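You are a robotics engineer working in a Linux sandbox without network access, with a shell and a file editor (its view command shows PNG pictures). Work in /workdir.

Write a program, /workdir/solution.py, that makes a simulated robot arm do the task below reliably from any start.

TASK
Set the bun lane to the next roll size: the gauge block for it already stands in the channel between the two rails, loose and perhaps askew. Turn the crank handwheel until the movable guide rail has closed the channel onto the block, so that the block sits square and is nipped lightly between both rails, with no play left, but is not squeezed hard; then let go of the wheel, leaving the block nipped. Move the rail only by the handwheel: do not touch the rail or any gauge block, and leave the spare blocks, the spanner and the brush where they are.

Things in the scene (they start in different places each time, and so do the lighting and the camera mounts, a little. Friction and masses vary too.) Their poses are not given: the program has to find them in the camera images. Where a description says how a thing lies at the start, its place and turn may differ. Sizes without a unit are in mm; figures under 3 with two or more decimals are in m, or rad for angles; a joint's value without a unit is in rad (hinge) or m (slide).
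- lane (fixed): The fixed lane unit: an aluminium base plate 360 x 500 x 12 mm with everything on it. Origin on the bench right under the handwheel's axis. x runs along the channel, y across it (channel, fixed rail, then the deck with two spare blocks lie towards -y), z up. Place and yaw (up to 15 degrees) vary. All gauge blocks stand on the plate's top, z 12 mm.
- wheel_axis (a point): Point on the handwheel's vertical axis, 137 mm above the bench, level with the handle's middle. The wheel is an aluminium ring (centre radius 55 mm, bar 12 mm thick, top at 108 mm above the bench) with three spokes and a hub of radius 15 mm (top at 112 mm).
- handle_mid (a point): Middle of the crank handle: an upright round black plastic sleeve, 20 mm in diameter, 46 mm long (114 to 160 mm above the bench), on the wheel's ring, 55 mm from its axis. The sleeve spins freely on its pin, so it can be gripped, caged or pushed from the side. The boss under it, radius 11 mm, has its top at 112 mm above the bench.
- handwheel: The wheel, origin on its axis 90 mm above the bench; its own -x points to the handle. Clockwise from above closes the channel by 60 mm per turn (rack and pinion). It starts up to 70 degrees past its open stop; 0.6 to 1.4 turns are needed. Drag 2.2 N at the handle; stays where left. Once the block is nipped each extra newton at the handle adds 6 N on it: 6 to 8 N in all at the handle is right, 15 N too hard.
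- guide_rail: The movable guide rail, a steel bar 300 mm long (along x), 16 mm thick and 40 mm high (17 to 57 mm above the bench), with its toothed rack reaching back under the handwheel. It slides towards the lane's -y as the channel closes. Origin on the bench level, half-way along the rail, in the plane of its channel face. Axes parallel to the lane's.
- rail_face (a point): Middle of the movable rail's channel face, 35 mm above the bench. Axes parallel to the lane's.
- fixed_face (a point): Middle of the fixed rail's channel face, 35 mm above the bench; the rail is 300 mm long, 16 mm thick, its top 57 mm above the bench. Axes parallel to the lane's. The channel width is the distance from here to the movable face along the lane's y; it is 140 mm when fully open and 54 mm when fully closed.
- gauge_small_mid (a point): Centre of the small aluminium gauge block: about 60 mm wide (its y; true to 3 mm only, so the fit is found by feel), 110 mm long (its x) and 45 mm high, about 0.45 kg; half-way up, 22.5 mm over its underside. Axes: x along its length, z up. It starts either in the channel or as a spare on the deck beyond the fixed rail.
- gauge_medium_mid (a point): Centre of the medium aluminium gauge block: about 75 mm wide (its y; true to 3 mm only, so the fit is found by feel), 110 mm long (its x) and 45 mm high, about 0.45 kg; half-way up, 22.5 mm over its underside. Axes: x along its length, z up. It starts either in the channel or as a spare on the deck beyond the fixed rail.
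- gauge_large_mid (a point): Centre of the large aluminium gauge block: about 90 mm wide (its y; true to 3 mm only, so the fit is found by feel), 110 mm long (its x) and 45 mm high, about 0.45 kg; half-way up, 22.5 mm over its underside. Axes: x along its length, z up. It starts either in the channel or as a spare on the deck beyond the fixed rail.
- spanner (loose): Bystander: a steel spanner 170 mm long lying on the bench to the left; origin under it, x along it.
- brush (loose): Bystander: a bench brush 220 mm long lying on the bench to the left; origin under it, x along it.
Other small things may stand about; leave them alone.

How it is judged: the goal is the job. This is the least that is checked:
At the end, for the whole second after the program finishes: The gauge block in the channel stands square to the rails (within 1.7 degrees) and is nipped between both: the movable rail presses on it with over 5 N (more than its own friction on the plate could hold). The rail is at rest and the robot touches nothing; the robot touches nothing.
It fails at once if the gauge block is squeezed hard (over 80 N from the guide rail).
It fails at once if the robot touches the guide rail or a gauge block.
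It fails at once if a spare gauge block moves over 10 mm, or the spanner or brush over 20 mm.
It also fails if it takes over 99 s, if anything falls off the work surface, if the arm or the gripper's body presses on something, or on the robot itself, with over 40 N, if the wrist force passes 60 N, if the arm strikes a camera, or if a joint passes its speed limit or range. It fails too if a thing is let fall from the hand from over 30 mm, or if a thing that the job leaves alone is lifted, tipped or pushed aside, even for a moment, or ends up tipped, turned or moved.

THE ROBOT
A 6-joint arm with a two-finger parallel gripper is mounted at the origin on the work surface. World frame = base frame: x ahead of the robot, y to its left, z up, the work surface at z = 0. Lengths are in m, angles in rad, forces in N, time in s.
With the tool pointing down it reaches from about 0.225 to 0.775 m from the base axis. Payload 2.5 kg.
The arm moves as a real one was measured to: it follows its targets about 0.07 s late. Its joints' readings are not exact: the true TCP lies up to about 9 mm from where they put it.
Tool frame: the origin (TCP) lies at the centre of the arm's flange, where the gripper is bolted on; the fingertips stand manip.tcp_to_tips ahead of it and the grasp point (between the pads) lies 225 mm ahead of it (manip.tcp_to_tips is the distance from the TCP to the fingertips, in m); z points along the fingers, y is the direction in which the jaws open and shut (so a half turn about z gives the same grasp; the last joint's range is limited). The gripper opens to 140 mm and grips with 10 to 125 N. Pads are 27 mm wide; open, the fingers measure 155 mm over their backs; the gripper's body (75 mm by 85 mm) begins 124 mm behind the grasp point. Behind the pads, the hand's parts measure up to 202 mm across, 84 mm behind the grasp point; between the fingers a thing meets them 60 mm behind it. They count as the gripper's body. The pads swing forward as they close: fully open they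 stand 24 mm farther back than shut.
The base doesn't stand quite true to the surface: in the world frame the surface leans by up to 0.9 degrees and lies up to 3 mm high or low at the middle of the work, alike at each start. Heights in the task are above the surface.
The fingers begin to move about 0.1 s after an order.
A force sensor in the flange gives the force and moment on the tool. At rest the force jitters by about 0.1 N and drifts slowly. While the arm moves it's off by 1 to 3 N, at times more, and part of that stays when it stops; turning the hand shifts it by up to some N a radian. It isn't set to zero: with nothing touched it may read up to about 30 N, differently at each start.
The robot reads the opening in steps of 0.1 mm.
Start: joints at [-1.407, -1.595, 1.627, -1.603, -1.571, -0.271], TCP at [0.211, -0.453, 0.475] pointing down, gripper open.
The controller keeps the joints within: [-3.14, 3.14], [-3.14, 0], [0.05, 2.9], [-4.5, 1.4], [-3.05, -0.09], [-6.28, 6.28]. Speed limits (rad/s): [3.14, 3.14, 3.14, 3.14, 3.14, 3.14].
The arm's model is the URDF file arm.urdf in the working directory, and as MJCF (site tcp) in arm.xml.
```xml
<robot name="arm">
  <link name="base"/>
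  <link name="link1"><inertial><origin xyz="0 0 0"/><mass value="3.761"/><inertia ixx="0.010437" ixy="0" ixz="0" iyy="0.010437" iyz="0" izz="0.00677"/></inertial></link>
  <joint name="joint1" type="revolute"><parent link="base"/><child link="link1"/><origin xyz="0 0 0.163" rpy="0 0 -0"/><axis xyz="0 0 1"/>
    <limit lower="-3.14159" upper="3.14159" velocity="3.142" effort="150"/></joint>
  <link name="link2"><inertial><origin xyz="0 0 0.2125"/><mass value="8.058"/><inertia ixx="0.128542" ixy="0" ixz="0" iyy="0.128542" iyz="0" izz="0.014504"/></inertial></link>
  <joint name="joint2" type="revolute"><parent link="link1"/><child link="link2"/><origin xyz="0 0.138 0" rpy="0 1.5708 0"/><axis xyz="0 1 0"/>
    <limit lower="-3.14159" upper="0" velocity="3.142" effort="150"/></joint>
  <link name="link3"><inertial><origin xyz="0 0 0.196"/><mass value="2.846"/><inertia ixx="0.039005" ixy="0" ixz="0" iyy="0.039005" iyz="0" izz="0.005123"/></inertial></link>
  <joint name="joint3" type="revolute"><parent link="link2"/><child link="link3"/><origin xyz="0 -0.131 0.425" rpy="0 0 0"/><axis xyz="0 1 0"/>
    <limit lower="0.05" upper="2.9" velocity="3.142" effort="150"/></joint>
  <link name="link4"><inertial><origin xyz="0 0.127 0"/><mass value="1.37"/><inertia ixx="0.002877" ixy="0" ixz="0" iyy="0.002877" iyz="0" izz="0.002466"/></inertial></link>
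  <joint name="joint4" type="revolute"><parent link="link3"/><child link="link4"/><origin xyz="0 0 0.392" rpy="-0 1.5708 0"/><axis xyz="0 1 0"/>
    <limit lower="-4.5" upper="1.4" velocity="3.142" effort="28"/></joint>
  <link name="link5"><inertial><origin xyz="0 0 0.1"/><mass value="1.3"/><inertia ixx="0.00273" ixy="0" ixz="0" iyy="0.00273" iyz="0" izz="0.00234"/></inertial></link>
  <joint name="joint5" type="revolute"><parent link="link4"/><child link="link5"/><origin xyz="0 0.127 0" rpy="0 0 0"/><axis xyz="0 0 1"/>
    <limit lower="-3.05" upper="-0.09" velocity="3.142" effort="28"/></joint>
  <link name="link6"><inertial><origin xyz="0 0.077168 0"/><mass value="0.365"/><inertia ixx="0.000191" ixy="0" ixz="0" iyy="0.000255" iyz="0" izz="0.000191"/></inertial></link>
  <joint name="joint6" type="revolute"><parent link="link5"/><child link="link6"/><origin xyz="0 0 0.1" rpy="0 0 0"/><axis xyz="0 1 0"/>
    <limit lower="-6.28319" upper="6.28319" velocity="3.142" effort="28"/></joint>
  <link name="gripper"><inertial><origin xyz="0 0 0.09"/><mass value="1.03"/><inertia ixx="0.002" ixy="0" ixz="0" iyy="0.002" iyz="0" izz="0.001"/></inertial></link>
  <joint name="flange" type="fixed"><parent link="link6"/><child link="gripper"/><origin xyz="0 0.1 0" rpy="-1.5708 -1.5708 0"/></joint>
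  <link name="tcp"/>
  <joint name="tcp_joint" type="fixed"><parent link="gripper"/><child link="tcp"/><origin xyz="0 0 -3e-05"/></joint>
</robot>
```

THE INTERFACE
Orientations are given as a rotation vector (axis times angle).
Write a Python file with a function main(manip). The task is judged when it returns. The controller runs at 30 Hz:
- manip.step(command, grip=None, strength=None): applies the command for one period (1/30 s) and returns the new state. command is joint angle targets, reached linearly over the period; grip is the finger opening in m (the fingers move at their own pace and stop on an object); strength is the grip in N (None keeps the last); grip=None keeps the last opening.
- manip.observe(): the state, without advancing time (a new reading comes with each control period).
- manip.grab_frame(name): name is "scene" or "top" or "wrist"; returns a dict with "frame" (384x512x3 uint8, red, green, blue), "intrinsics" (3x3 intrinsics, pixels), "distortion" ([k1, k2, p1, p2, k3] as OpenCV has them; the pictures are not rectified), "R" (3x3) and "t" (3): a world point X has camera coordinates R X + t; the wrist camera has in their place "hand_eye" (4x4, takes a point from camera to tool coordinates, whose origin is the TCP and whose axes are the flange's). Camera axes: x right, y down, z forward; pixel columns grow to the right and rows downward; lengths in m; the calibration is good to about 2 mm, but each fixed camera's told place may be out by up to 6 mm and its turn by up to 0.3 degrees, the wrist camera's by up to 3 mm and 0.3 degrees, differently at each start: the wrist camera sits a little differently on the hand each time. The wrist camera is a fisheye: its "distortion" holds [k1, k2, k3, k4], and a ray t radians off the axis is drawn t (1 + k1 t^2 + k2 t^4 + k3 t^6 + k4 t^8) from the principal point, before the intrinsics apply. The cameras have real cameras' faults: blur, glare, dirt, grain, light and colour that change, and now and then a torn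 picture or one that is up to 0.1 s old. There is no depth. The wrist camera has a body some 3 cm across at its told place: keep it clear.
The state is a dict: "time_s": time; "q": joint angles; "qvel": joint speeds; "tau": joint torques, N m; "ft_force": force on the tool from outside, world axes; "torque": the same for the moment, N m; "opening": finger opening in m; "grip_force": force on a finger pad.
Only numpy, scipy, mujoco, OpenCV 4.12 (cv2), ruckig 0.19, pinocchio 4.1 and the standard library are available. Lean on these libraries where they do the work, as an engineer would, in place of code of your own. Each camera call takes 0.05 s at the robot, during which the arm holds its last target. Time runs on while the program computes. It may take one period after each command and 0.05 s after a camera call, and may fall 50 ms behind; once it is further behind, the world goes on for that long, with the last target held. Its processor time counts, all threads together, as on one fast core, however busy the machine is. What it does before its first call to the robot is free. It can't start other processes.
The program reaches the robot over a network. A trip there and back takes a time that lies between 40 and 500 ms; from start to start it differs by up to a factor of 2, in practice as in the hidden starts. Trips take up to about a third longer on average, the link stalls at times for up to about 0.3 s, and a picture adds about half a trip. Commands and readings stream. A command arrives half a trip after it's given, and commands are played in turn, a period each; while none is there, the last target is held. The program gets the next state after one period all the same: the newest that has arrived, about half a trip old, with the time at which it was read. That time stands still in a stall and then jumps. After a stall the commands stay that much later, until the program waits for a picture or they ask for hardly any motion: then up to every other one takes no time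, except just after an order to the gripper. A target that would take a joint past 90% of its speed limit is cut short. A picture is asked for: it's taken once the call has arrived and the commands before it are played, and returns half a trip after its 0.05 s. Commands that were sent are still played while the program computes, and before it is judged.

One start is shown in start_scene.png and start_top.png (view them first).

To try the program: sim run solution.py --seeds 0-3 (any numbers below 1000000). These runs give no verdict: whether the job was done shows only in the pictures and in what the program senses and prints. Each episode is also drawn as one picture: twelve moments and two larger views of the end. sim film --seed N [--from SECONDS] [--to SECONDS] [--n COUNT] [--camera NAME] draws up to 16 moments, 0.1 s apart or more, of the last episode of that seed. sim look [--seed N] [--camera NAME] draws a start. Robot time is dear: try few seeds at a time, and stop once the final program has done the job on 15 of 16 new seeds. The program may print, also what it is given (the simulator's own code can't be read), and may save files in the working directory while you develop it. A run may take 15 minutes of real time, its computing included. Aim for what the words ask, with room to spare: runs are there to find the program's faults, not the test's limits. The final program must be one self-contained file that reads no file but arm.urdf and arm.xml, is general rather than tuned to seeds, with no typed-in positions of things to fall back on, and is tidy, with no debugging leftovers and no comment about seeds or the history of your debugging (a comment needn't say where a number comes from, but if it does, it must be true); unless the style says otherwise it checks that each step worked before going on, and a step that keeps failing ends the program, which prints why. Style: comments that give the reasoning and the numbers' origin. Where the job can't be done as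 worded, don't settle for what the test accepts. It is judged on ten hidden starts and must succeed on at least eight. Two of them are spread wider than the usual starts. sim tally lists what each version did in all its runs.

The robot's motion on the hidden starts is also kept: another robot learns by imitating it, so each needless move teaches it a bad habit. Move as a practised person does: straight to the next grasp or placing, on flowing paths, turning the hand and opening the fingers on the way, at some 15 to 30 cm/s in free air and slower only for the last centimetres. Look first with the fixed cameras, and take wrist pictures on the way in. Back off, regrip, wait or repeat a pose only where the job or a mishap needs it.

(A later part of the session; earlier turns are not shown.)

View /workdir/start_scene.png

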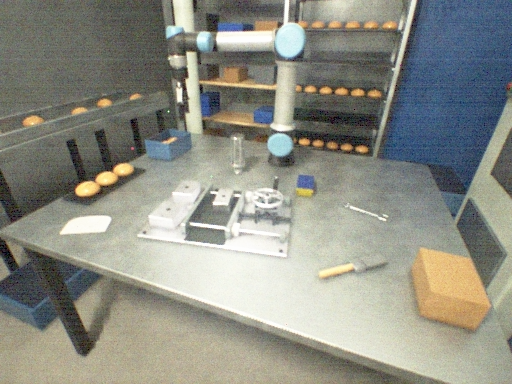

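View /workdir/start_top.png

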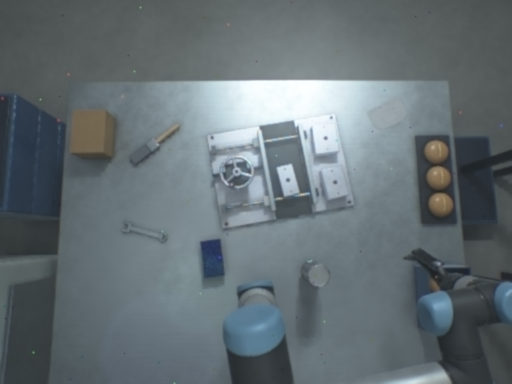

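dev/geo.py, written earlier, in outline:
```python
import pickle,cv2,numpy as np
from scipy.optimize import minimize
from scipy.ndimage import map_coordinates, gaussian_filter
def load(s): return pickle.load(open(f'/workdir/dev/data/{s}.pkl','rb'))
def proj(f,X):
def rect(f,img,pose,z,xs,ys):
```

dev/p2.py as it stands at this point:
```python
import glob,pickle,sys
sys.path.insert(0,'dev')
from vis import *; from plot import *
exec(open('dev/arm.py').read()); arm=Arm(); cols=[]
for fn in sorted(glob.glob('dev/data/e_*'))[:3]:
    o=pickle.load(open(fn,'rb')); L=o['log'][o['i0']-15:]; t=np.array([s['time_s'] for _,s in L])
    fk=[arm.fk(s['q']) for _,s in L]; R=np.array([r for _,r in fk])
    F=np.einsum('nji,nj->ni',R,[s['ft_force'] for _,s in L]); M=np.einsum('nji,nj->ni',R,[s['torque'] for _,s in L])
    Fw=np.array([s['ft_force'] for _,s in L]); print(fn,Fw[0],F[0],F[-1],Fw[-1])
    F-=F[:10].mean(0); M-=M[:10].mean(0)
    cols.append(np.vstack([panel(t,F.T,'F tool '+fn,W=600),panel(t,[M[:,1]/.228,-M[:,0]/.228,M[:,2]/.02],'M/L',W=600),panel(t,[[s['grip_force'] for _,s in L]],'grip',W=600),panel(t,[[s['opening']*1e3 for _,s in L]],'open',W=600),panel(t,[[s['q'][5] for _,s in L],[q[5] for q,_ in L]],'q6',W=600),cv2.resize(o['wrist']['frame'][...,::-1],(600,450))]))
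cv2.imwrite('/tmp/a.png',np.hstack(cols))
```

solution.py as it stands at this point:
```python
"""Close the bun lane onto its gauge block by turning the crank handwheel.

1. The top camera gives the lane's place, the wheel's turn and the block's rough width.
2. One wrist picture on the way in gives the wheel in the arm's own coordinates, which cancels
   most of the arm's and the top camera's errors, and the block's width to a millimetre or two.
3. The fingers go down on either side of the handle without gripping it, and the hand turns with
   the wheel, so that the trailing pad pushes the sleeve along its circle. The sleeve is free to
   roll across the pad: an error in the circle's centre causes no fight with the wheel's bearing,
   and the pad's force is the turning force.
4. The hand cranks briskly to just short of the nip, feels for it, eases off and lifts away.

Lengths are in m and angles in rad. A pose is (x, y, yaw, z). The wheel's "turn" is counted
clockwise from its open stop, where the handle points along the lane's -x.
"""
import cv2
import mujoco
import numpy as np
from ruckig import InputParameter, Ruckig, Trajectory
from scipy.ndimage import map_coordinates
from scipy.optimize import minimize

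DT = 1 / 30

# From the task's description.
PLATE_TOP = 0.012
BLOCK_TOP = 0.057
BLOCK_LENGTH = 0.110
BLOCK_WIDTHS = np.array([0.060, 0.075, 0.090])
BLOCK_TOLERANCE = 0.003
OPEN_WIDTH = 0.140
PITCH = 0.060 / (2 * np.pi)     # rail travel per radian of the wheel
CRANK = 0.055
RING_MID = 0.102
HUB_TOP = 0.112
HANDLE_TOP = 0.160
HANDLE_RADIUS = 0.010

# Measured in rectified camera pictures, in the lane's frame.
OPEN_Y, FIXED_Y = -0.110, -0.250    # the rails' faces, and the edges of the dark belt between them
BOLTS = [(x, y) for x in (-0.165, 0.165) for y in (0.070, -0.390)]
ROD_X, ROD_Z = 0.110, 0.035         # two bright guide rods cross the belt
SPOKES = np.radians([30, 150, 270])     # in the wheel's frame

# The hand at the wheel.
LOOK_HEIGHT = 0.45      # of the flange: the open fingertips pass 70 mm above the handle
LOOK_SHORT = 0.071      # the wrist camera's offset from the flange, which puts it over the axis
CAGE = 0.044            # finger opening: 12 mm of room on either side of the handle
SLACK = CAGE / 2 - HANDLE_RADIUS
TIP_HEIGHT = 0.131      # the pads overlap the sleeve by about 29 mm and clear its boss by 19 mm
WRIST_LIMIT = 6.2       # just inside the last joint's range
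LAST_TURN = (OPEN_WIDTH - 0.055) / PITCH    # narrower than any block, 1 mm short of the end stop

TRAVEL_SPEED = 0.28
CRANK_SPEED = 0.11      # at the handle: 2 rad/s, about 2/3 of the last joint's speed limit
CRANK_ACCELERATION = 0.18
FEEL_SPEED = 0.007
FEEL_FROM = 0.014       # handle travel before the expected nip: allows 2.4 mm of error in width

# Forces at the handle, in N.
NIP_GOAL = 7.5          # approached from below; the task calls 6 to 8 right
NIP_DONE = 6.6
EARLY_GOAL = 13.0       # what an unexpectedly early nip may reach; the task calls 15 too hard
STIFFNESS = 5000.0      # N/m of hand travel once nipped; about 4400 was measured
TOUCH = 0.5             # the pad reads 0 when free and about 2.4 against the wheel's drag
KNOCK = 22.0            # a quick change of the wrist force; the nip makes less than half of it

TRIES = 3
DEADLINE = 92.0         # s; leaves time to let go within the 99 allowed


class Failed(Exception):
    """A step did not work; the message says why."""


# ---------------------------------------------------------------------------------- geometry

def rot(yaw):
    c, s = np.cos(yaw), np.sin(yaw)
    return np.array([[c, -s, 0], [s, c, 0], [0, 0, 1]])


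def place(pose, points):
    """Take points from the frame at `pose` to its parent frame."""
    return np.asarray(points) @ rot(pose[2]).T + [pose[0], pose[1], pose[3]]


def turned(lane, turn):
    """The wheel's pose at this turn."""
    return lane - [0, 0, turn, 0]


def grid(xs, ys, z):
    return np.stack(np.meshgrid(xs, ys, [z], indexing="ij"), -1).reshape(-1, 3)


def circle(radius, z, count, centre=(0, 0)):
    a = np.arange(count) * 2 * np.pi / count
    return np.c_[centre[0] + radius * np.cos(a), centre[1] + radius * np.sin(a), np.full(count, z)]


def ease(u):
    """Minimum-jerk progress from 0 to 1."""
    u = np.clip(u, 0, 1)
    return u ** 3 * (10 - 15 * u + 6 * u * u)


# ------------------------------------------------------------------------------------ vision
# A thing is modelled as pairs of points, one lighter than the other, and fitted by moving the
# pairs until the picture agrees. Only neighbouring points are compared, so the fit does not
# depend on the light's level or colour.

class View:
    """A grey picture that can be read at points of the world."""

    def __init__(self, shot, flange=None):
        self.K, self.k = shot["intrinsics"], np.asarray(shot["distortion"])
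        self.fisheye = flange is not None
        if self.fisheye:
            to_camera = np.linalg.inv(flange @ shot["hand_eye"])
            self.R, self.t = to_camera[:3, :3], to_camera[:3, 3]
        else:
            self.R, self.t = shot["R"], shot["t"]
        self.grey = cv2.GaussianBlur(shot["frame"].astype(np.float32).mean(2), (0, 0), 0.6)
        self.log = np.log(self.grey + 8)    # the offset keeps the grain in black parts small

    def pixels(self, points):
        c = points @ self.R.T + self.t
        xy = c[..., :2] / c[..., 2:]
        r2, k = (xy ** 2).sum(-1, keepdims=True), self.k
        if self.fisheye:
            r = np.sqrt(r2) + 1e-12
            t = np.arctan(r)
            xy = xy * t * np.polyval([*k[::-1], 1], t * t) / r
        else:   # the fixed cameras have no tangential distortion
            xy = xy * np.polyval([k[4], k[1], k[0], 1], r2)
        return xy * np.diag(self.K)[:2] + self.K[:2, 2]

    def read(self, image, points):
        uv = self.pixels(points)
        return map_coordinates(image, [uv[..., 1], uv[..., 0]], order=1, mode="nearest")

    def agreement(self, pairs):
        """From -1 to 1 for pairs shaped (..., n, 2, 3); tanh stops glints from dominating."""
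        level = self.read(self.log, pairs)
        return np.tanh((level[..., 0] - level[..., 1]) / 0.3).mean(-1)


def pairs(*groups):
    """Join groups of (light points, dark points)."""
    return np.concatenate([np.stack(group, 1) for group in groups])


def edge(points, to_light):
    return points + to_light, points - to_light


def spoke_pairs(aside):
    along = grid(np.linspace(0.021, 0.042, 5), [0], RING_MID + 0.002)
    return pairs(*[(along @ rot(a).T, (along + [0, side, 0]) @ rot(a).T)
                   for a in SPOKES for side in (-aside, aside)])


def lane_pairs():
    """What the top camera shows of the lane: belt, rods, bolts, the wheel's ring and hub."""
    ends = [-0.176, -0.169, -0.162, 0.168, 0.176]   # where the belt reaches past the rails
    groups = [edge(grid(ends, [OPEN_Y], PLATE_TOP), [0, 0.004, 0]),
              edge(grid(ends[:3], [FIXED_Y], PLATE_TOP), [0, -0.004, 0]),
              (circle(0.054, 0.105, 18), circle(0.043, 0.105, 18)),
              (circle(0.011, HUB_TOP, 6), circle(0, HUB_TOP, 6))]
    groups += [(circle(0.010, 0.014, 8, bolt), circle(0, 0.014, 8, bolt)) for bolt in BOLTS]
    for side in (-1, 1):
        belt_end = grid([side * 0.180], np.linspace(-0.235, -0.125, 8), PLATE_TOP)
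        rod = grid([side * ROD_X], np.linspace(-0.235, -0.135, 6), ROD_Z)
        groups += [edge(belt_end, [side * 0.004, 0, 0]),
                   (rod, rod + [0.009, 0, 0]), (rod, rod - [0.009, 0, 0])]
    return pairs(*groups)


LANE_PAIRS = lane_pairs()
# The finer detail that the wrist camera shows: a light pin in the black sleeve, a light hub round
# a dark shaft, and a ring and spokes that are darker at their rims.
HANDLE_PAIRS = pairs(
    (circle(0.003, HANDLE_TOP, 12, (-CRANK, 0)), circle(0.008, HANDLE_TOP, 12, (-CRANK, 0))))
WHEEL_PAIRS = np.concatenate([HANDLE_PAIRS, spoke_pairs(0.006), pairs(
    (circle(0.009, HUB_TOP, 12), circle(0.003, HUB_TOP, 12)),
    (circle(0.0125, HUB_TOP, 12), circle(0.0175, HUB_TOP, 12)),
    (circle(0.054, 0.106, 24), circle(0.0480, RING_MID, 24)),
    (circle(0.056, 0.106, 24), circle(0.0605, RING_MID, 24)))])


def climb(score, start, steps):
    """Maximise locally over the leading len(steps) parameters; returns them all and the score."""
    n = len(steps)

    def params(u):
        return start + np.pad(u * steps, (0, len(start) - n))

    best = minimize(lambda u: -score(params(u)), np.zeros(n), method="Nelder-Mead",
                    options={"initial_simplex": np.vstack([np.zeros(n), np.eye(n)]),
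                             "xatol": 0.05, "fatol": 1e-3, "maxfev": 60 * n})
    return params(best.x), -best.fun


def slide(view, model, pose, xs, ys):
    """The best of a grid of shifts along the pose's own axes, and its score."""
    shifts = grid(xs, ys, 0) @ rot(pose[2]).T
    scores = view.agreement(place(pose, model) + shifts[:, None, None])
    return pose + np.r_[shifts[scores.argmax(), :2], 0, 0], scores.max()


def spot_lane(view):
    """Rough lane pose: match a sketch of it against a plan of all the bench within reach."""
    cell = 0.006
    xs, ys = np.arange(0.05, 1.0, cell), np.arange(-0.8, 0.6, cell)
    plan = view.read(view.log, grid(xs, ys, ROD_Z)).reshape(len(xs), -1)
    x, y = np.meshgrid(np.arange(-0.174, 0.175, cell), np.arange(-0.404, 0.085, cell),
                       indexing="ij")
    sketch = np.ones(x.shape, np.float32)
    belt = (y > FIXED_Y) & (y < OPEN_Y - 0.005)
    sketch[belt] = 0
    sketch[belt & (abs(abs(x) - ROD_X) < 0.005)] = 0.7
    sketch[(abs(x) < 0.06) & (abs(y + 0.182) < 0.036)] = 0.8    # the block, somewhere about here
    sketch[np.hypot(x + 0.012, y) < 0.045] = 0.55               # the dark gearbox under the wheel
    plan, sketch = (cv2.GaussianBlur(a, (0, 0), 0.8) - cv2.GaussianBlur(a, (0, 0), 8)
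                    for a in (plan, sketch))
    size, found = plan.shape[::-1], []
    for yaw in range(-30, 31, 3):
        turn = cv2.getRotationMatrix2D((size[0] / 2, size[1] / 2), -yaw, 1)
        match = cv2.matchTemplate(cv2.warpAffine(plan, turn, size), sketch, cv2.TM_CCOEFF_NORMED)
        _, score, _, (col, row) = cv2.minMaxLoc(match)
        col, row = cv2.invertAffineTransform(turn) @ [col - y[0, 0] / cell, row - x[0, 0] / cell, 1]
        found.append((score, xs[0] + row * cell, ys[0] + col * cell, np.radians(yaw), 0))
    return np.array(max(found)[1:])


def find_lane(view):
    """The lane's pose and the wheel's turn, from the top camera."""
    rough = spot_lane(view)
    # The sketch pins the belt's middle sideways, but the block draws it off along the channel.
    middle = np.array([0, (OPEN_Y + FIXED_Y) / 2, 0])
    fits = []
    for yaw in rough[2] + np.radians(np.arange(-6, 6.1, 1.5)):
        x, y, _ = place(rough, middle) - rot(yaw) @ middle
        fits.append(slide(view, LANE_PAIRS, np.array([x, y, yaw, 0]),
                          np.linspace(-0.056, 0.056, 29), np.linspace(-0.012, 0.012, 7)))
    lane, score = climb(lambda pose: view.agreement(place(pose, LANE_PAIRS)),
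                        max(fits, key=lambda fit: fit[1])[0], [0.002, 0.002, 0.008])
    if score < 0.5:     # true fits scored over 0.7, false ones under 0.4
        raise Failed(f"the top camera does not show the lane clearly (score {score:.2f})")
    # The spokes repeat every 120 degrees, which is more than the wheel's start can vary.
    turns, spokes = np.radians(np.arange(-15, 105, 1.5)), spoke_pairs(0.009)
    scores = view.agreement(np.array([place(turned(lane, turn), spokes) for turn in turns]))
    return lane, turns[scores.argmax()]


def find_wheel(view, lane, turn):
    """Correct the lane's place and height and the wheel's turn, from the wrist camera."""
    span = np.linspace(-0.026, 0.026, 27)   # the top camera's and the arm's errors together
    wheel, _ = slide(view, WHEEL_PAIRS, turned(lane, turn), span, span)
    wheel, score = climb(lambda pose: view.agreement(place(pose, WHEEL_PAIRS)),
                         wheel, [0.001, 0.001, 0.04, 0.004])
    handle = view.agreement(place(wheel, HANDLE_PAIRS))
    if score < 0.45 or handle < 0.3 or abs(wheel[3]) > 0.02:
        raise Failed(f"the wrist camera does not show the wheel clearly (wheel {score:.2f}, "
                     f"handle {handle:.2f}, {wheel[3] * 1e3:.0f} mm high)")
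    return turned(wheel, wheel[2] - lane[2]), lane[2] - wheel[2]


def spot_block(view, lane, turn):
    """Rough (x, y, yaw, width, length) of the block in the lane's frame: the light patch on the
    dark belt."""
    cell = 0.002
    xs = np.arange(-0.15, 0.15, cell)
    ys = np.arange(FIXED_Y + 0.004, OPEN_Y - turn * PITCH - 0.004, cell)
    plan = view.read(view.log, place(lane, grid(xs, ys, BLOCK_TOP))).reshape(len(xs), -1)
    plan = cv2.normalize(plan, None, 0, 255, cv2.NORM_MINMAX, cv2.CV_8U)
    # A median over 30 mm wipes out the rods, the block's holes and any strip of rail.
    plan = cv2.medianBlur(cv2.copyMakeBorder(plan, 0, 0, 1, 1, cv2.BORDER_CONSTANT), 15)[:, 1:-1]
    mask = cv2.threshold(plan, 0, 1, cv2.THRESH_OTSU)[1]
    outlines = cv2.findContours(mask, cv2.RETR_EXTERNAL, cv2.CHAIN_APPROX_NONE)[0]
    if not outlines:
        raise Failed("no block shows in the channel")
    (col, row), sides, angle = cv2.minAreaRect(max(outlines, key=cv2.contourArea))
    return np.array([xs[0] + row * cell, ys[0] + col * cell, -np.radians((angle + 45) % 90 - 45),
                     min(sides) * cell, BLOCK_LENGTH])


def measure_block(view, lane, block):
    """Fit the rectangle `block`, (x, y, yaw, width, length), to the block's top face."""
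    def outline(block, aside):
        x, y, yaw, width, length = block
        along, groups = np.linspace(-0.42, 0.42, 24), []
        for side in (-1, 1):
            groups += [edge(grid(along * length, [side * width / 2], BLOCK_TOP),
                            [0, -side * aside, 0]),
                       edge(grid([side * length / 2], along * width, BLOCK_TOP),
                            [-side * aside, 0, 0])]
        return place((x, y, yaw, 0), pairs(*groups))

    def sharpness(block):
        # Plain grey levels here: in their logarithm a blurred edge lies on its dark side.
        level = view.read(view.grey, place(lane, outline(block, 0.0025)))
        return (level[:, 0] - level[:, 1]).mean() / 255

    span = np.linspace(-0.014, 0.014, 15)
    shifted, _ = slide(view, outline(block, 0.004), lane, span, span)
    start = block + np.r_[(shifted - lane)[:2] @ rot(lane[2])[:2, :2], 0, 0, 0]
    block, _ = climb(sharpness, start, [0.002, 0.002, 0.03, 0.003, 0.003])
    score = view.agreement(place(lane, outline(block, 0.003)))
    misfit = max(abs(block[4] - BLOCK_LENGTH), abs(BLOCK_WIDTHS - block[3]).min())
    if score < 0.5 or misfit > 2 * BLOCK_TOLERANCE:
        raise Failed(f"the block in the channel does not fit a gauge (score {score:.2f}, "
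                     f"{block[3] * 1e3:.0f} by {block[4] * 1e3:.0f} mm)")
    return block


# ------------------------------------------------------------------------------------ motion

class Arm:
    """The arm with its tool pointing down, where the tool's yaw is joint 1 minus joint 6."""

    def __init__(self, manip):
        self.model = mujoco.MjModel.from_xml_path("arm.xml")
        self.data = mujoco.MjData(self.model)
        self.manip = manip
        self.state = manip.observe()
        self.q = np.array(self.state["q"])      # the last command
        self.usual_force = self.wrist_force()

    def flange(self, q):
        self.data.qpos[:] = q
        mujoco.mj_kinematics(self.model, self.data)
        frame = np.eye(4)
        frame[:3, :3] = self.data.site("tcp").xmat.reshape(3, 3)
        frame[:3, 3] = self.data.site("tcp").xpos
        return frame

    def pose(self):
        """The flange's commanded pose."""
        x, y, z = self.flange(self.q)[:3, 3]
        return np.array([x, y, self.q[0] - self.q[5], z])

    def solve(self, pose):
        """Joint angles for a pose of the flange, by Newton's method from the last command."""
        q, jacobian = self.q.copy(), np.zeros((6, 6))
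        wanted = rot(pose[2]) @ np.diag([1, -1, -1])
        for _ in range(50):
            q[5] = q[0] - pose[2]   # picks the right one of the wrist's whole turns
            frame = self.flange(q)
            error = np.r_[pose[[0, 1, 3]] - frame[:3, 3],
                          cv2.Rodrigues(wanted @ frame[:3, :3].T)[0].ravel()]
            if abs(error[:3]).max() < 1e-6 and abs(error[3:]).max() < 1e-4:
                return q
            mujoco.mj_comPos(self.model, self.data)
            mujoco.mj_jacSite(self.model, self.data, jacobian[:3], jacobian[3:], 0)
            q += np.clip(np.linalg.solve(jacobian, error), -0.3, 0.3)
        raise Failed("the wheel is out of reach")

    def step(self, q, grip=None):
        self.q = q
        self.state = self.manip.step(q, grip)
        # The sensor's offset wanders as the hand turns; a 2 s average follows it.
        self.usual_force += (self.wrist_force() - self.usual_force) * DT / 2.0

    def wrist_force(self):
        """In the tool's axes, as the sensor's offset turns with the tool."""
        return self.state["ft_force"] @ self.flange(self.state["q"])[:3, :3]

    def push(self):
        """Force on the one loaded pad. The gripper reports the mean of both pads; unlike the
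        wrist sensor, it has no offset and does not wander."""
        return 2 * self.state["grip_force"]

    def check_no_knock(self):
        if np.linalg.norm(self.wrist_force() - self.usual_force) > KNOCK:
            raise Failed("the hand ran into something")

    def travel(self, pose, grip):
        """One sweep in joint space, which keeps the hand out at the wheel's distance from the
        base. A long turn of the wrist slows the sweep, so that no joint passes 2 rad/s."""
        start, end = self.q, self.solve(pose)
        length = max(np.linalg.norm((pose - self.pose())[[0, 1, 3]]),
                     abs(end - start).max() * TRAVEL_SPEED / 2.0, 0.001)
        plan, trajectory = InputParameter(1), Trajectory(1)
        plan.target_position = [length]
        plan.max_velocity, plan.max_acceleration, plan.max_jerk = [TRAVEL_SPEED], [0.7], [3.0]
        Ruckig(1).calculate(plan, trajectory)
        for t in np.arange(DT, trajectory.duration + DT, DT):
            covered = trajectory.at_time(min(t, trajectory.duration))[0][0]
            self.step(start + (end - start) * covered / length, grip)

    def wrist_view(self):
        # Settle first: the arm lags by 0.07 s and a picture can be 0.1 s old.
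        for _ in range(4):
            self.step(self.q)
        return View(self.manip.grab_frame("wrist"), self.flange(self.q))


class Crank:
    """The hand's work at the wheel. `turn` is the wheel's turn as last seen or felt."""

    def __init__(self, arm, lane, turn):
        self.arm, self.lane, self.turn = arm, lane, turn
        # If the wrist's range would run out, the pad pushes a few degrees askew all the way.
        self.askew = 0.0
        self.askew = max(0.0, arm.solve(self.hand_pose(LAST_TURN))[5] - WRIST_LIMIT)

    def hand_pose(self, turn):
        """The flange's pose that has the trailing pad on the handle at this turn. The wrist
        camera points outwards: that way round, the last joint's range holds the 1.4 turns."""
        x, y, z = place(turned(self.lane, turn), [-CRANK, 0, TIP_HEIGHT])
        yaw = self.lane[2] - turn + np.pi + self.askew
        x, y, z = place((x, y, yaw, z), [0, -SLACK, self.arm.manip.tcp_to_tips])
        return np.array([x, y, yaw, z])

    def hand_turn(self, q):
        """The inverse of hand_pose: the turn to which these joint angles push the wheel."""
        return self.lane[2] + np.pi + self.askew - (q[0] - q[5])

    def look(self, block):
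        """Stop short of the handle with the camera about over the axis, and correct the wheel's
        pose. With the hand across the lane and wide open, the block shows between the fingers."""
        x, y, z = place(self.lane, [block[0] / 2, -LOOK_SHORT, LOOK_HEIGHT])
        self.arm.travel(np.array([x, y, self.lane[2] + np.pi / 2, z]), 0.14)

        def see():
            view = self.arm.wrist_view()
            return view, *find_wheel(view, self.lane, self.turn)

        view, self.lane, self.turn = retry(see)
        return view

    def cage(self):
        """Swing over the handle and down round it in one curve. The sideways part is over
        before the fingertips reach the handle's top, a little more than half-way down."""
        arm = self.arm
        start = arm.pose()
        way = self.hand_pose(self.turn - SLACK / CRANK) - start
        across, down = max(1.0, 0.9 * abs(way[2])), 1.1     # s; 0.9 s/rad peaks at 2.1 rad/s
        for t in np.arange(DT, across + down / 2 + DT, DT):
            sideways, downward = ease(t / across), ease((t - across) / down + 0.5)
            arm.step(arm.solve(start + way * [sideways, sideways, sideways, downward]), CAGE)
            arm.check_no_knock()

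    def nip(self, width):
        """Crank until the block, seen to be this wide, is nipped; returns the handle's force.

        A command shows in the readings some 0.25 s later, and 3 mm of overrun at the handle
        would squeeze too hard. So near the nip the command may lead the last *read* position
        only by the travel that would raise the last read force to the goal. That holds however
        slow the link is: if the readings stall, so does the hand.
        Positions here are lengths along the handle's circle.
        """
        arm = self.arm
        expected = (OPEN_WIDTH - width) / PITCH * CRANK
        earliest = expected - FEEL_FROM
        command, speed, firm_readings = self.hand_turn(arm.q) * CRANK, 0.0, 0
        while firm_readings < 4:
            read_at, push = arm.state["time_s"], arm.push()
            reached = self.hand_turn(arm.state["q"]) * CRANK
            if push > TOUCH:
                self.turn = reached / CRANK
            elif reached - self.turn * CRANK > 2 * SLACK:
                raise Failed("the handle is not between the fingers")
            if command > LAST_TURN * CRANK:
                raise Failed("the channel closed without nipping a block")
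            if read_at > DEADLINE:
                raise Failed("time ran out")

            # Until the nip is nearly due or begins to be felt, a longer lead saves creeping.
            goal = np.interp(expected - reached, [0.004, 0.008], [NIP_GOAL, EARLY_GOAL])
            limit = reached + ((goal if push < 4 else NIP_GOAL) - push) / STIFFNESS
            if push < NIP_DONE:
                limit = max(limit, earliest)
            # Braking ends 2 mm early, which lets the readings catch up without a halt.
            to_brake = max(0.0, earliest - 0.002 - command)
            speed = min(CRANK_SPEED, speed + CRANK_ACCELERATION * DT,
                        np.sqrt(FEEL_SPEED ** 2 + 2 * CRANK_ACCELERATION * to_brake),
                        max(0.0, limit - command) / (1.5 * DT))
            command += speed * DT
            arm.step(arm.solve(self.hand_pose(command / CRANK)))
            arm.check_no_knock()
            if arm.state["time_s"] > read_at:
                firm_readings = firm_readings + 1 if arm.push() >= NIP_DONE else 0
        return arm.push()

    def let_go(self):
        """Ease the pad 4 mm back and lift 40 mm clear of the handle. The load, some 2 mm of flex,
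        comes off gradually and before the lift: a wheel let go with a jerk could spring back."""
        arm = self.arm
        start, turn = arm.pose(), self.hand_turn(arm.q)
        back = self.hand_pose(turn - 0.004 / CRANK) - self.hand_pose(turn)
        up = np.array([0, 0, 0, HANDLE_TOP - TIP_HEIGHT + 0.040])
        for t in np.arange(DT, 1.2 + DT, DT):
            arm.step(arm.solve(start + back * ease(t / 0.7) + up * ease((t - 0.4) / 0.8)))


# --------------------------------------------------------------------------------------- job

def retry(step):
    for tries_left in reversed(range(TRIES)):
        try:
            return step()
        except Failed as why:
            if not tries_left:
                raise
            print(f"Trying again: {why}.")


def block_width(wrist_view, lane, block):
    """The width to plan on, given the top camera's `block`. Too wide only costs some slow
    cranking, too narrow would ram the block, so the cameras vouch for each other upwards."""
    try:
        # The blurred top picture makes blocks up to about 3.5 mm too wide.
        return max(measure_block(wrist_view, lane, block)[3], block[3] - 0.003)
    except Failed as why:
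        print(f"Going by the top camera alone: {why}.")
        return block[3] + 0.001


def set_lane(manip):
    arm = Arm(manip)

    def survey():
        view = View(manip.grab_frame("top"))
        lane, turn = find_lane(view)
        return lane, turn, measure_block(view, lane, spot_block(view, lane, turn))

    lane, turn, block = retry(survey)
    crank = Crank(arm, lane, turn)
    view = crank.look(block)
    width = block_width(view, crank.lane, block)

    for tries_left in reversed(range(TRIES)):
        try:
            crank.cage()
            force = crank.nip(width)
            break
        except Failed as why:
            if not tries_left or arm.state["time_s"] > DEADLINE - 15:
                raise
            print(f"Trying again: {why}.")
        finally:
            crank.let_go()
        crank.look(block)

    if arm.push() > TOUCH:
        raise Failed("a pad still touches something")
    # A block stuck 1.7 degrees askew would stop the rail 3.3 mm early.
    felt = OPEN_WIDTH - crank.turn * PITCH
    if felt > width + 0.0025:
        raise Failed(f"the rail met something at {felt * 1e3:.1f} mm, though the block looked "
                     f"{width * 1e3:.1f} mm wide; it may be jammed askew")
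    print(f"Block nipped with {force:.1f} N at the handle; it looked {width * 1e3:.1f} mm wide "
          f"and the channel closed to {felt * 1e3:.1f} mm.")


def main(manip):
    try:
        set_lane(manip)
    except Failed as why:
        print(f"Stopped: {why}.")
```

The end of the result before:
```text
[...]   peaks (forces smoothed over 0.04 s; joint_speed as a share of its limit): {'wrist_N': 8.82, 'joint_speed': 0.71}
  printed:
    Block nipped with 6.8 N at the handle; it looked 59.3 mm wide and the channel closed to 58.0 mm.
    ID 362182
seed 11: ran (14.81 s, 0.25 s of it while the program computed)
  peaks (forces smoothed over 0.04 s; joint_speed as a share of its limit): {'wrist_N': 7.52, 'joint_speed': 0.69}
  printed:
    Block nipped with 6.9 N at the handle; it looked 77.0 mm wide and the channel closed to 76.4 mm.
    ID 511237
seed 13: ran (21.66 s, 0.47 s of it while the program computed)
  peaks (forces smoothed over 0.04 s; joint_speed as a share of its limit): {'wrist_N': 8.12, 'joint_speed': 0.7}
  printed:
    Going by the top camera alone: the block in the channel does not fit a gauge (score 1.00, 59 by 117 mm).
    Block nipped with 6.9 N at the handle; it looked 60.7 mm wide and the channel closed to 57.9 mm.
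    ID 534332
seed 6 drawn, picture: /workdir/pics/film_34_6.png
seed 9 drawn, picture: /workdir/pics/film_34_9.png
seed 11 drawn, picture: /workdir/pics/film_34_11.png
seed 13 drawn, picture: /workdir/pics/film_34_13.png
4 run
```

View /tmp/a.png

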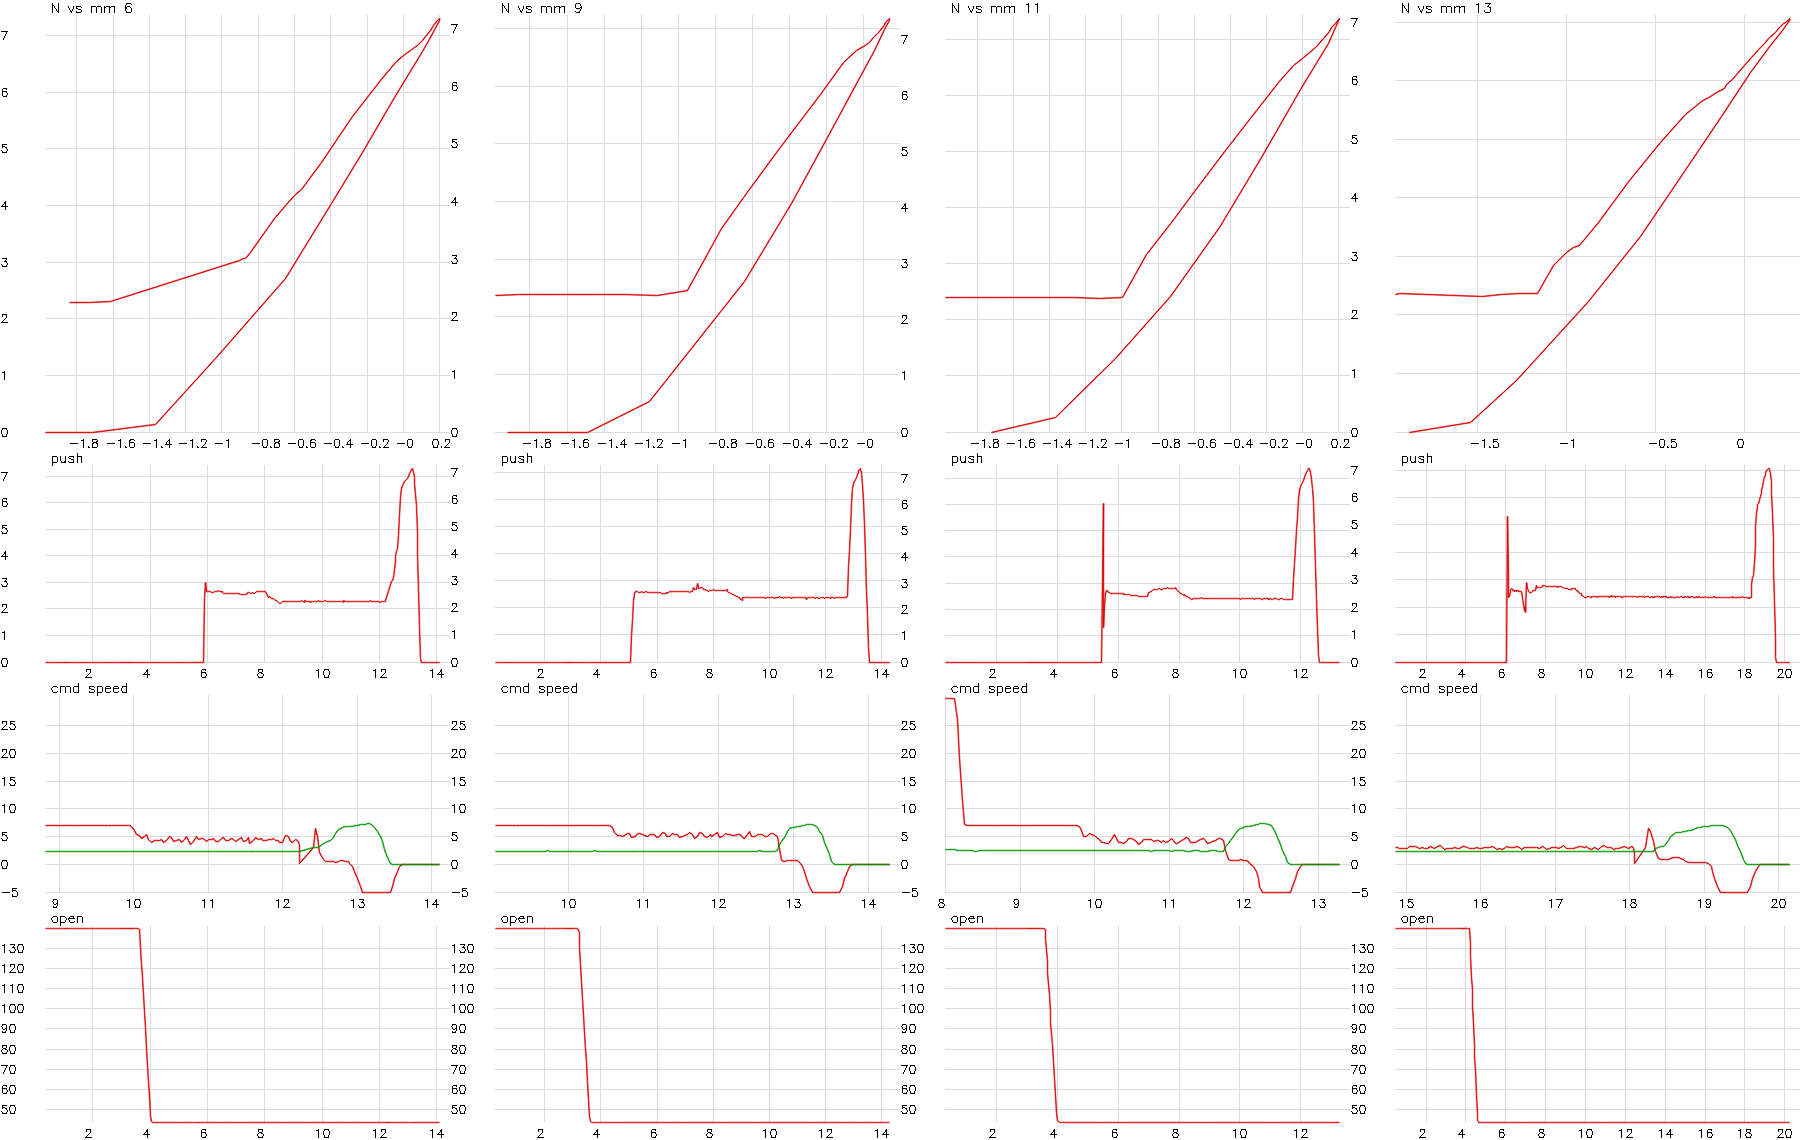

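```bash
cd /workdir; python - <<'E'
s=open('solution.py').read()
def rep(a,b):
    global s
    assert s.count(a)==1,a
    s=s.replace(a,b)
rep('''    misfit = max(abs(block[4] - BLOCK_LENGTH), abs(BLOCK_WIDTHS - block[3]).min())
    if score < 0.5 or misfit > 2 * BLOCK_TOLERANCE:
''','''    # The length gets more leeway: a guide rod just beyond the block's end merges with it.
    if (score < 0.5 or abs(block[4] - BLOCK_LENGTH) > 0.020
            or abs(BLOCK_WIDTHS - block[3]).min() > BLOCK_TOLERANCE + 0.004):
''')
rep('''    handle = view.agreement(place(wheel, HANDLE_PAIRS))
    if score < 0.45 or handle < 0.3 or abs(wheel[3]) > 0.02:
        raise Failed(f"the wrist camera does not show the wheel clearly (wheel {score:.2f}, "
                     f"handle {handle:.2f}, {wheel[3] * 1e3:.0f} mm high)")
''','''    # Ring and hub fit at any turn. Either the handle or the spokes must confirm it; dirt on the
    # lens may hide one of them.
    turn_score = max(view.agreement(place(wheel, part)) for part in (HANDLE_PAIRS, SPOKE_PAIRS))
    if score < 0.4 or turn_score < 0.45 or abs(wheel[3]) > 0.02:
        raise Failed(f"the wrist camera does not show the wheel clearly (score {score:.2f}, "
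                     f"{turn_score:.2f} for its turn, {wheel[3] * 1e3:.0f} mm off in height)")
''')
rep("WHEEL_PAIRS = np.concatenate([HANDLE_PAIRS, spoke_pairs(0.006), pairs(","SPOKE_PAIRS = spoke_pairs(0.006)\nWHEEL_PAIRS = np.concatenate([HANDLE_PAIRS, SPOKE_PAIRS, pairs(")
open('solution.py','w').write(s)
E
cat > dev/t5.py <<'E'
import sys,glob,pickle,time,re; sys.path[:0]=['.','dev']
from solution import *
from geo import load
np.set_printoptions(suppress=True,precision=2,linewidth=200)
class M:
    def observe(s): return {'q':np.zeros(6),'ft_force':np.zeros(3)}
arm=Arm(M()); rng=np.random.default_rng(0); ims=[]
def spoil(f,c,r):
    f=dict(f); im=f['frame'].astype(np.float32); yy,xx=np.mgrid[:384,:512]
    for _ in range(2):
        p=c+rng.uniform(-r,r,2); a=.7*np.exp(-((xx-p[0])**2+(yy-p[1])**2)/2/rng.uniform(3,9)**2)[...,None]; im=im*(1-a)+a*rng.choice([30,230])
    im=cv2.GaussianBlur(im,(0,0),rng.uniform(.3,.9))*rng.uniform(.5,1.3)+rng.uniform(0,30)+rng.normal(0,rng.uniform(0,7),im.shape)
    f['frame']=np.clip(im,0,255).astype(np.uint8); return f
for fn in sorted(glob.glob('dev/data/r_*')):
    o=pickle.load(open(fn,'rb')); vt=View(o['shots'][0][1]); l0,t0=find_lane(vt); b0=measure_block(vt,l0,spot_block(vt,l0,t0))
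    _,w,q,qm=o['shots'][1]; v=View(w,arm.flange(q)); lane,turn=find_wheel(v,l0,t0); b=measure_block(v,lane,b0)
    W=turned(lane,turn); ims.append(w['frame'][100:300,150:350,::-1])
    bad=[]
    for dl,dt in((np.array([.06,0,0,0]),0),(np.array([0,-.05,0,0]),0),(0,1.0),(0,.5)):
        try: l,t=find_wheel(v,l0+dl,t0+dt); bad.append('ACC %.0f/%.0f'%(np.linalg.norm(l-lane)*1e3,np.degrees(t-turn)))
        except Failed as e: bad.append(re.findall(r'-?[\d.]+',str(e))[:2])
    out=[]
    for k in range(6):
        vs=View(spoil(w,np.array([250,190]),60),arm.flange(q))
        try: l,t=find_wheel(vs,l0+np.r_[rng.uniform(-.008,.008,2),0,0],t0+rng.uniform(-.07,.07)); out.append((round(float(np.linalg.norm((l-lane)[:2])*1e3),1),round((l-lane)[3]*1e3),round(float(block_width(vs,l,b0)-b[3])*1e3,1)))
        except Failed as e: out.append(str(e)[-55:])
    print(fn[9:],np.array([v.agreement(place(W,p)) for p in(WHEEL_PAIRS,HANDLE_PAIRS,SPOKE_PAIRS)]),(lane-l0)*1e3,b0[3:]*1e3,b[3:]*1e3,bad,'\n    ',out)
cv2.imwrite('/tmp/a.png',cv2.resize(np.vstack([np.hstack(ims[:4]),np.hstack(ims[4:8])]),None,fx=2,fy=2))
for s in range(20):
    f=load(s)['fr']['top'][0]; v=View(f); l0,t0=find_lane(v); b0=measure_block(v,l0,spot_block(v,l0,t0)); out=[]
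    for k in range(5):
        g=spoil(f,v.pixels(place(l0,[0,-.1,0])),40); yaw=rng.uniform(-.45,.45); p=np.array([rng.uniform(.4,.7),rng.uniform(-.15,.3),yaw,0])
        Rw=rot(l0[2]-yaw); tw=np.r_[l0[:2],0]-Rw@np.r_[p[:2],0]; g['R']=f['R']@Rw; g['t']=f['R']@tw+f['t']
        try:
            vs=View(g); l,t=find_lane(vs); b=measure_block(vs,l,spot_block(vs,l,t)); out.append((round(np.linalg.norm((l-p)[:2])*1e3),round(np.degrees(t-t0)),round(float(b[3]-b0[3])*1e3,1)))
        except Failed as e: out.append(str(e)[-30:])
    print(s,out)
E
OMP_NUM_THREADS=1 python dev/t5.py
```

View /tmp/a.png

View /workdir/pics/film_34_13.png

```text
r_104014.pkl [0.67 0.41 0.94] [ 3.37 -3.12 -0.   -0.93] [ 87.67 111.95] [ 88.67 111.14] [['0.28', '0.54'], ['0.23', '0.09'], ['0.46', '0.34'], ['0.42', '0.31']] 
     [(0.1, 0, -0.1), (0.1, 0, -0.1), (0.1, 0, -0.1), (0.2, 0, 0.1), (0.1, 1, -0.1), (0.2, 1, -0.0)]
r_175872.pkl [0.83 0.92 0.97] [ 4.01  1.92  0.   -1.73] [ 89.99 111.05] [ 88.72 109.46] [['0.27', '0.61'], ['0.37', '0.75'], ['0.59', '0.23'], 'ACC 1/24'] 
     [(0.2, 1, -0.3), (0.3, -1, 0.1), (0.4, 0, -0.1), (0.3, 0, -0.1), (0.4, 0, -0.1), (0.5, -1, 0.1)]
r_234572.pkl [0.93 1.   0.99] [ 5.1   0.05 -0.   -3.71] [ 78.63 110.  ] [ 77.37 109.06] [['0.25', '0.67'], ['0.36', '0.73'], ['0.61', '0.23'], 'ACC 1/38'] 
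     [(0.1, 0, -0.1), (0.2, -1, 0.0), (0.1, -1, 0.1), (0.6, 0, 0.0), (0.2, 0, 0.1), (0.5, 0, 0.2)]
r_347926.pkl [0.78 0.97 0.92] [ 7.3  -4.87 -0.   -2.65] [ 58.29 111.97] [ 57.46 110.49] [['0.23', '0.14'], ['0.30', '0.38'], ['0.50', '0.12'], 'ACC 1/27'] 
     [(0.2, 0, 0.1), (0.2, 0, 1.2), (0.2, 0, 0.1), (0.0, 0, 0.2), (0.1, 0, 0.1), (0.2, 0, 0.4)]
r_362182.pkl [0.84 0.95 0.92] [-1.48 -6.63 -0.   -1.26] [ 59.7  111.38] [ 59.31 109.82] [['0.24', '0.50'], ['0.27', '0.06'], ['0.55', '0.29'], ['0.53', '0.38']] 
     [(0.1, 0, -0.1), (0.2, 0, 0.7), (0.2, 0, -0.1), (0.1, 0, -0.1), (0.1, 0, 0.6), (0.2, 0, -0.1)]
r_511237.pkl [0.84 0.97 0.96] [11.85 -7.95 -0.   -0.95] [ 77.17 111.12] [ 77.   109.84] [['0.22', '0.13'], ['0.32', '0.62'], ['0.56', '0.16'], 'ACC 2/27'] 
     [(0.0, 0, 0.1), (0.0, 0, -0.0), (0.0, 0, -0.1), (0.1, 0, -0.0), (0.1, 0, 0.1), (0.1, 0, 0.0)]
r_534332.pkl [0.88 0.99 0.92] [-0.46 -7.1  -0.   -1.22] [ 59.65 112.82] [ 58.63 117.43] [['0.29', '0.95'], ['0.27', '0.24'], ['0.60', '0.28'], ['0.53', '0.16']] 
     [(0.1, 0, -0.0), (0.1, 0, -0.1), (0.1, 0, -0.1), (0.4, -1, -0.0), (0.2, -1, 0.0), (0.2, 0, 0.1)]
r_574588.pkl [0.8  0.96 0.93] [ 1.19 -5.63  0.   -1.53] [ 91.05 111.08] [ 89.35 109.61] [['0.21', '0.08'], ['0.32', '0.49'], ['0.54', '0.39'], ['0.53', '0.23']] 
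     [(0.2, 0, -0.1), (0.3, 1, -0.3), (0.2, -1, 0.3), (0.2, 1, -0.2), (0.1, 0, -0.0), (0.1, 0, -0.1)]
0 [(0, 0, -0.2), (0, 0, 0.4), (0, 0, -0.0), (0, 0, -0.3), (0, 0, -0.8)]
1 [(0, 0, -0.2), (0, 0, -0.3), (0, 0, -0.2), (0, 0, -0.3), (0, 0, -0.2)]
2 [(0, 0, 0.1), (0, 0, 0.1), (0, 0, -0.0), (0, 0, 0.2), (0, 0, -0.2)]
3 [(0, 0, -0.5), (0, 0, 0.3), (0, 0, -0.3), (0, -2, -0.4), (0, 0, 0.3)]
4 [(0, 0, -0.4), (0, 0, -0.0), (0, 0, -0.2), (0, 0, -0.4), (0, 0, -0.1)]
5 [(0, 0, -0.0), (0, 0, 0.0), (0, 0, -0.2), (0, 0, 0.2), (0, 0, -0.3)]
6 [(0, 0, 0.1), (0, 0, -0.0), (0, 0, -0.1), (0, 0, 0.1), (0, 0, 0.0)]
7 ['uge (score 0.76, 89 by 147 mm)', (0, 0, 0.5), (0, 1, -0.0), (0, 0, 0.1), (0, 1, 0.3)]
8 [(0, 0, -0.1), (0, -2, 0.0), (0, 0, -0.3), (0, 0, -0.0), (0, 0, -0.1)]
9 [(0, 0, 0.0), (0, 0, 0.1), (0, 0, 0.1), (0, 0, -0.2), (0, 0, 0.1)]
10 [(0, 0, -0.2), (0, 0, 0.0), (0, 0, 0.0), (0, 0, -0.0), (0, 0, 0.3)]
11 [(0, 0, 0.0), (0, 0, -0.1), (0, 0, -0.5), (0, 0, 0.4), (0, 0, -0.3)]
12 [(0, 1, 0.1), (0, 0, 0.1), (0, 0, 0.5), (0, 0, 0.5), (0, 0, 0.0)]
13 [(0, 0, -0.0), ' the lane clearly (score 0.17)', (0, 2, -0.2), (0, 0, 31.4), 'auge (score 0.41, 91 by 62 mm)']
14 ['uge (score 0.71, 89 by 156 mm)', (0, 0, 0.3), (1, 0, 0.5), (0, 0, 0.0), (0, 0, -0.3)]
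15 [(0, 2, 0.3), (0, 0, -0.3), (0, 2, 0.0), (0, 0, -0.0), 'uge (score 0.24, 96 by 101 mm)']
16 [(0, 0, -0.4), (0, 0, -0.1), (0, 0, -0.5), (0, -2, -0.5), (0, 0, -0.1)]
17 [(0, 0, 0.3), (0, 1, -0.1), (0, 0, -0.3), (0, 1, 0.1), (0, 0, 0.4)]
18 [(0, 0, -0.1), (0, 0, 1.0), (0, 0, 1.7), (0, 0, 0.3), (0, 0, 1.9)]
19 [(0, 2, 0.1), (0, 0, 0.5), (0, 2, -0.0), (0, 0, 0.0), (0, 0, -0.1)]
```

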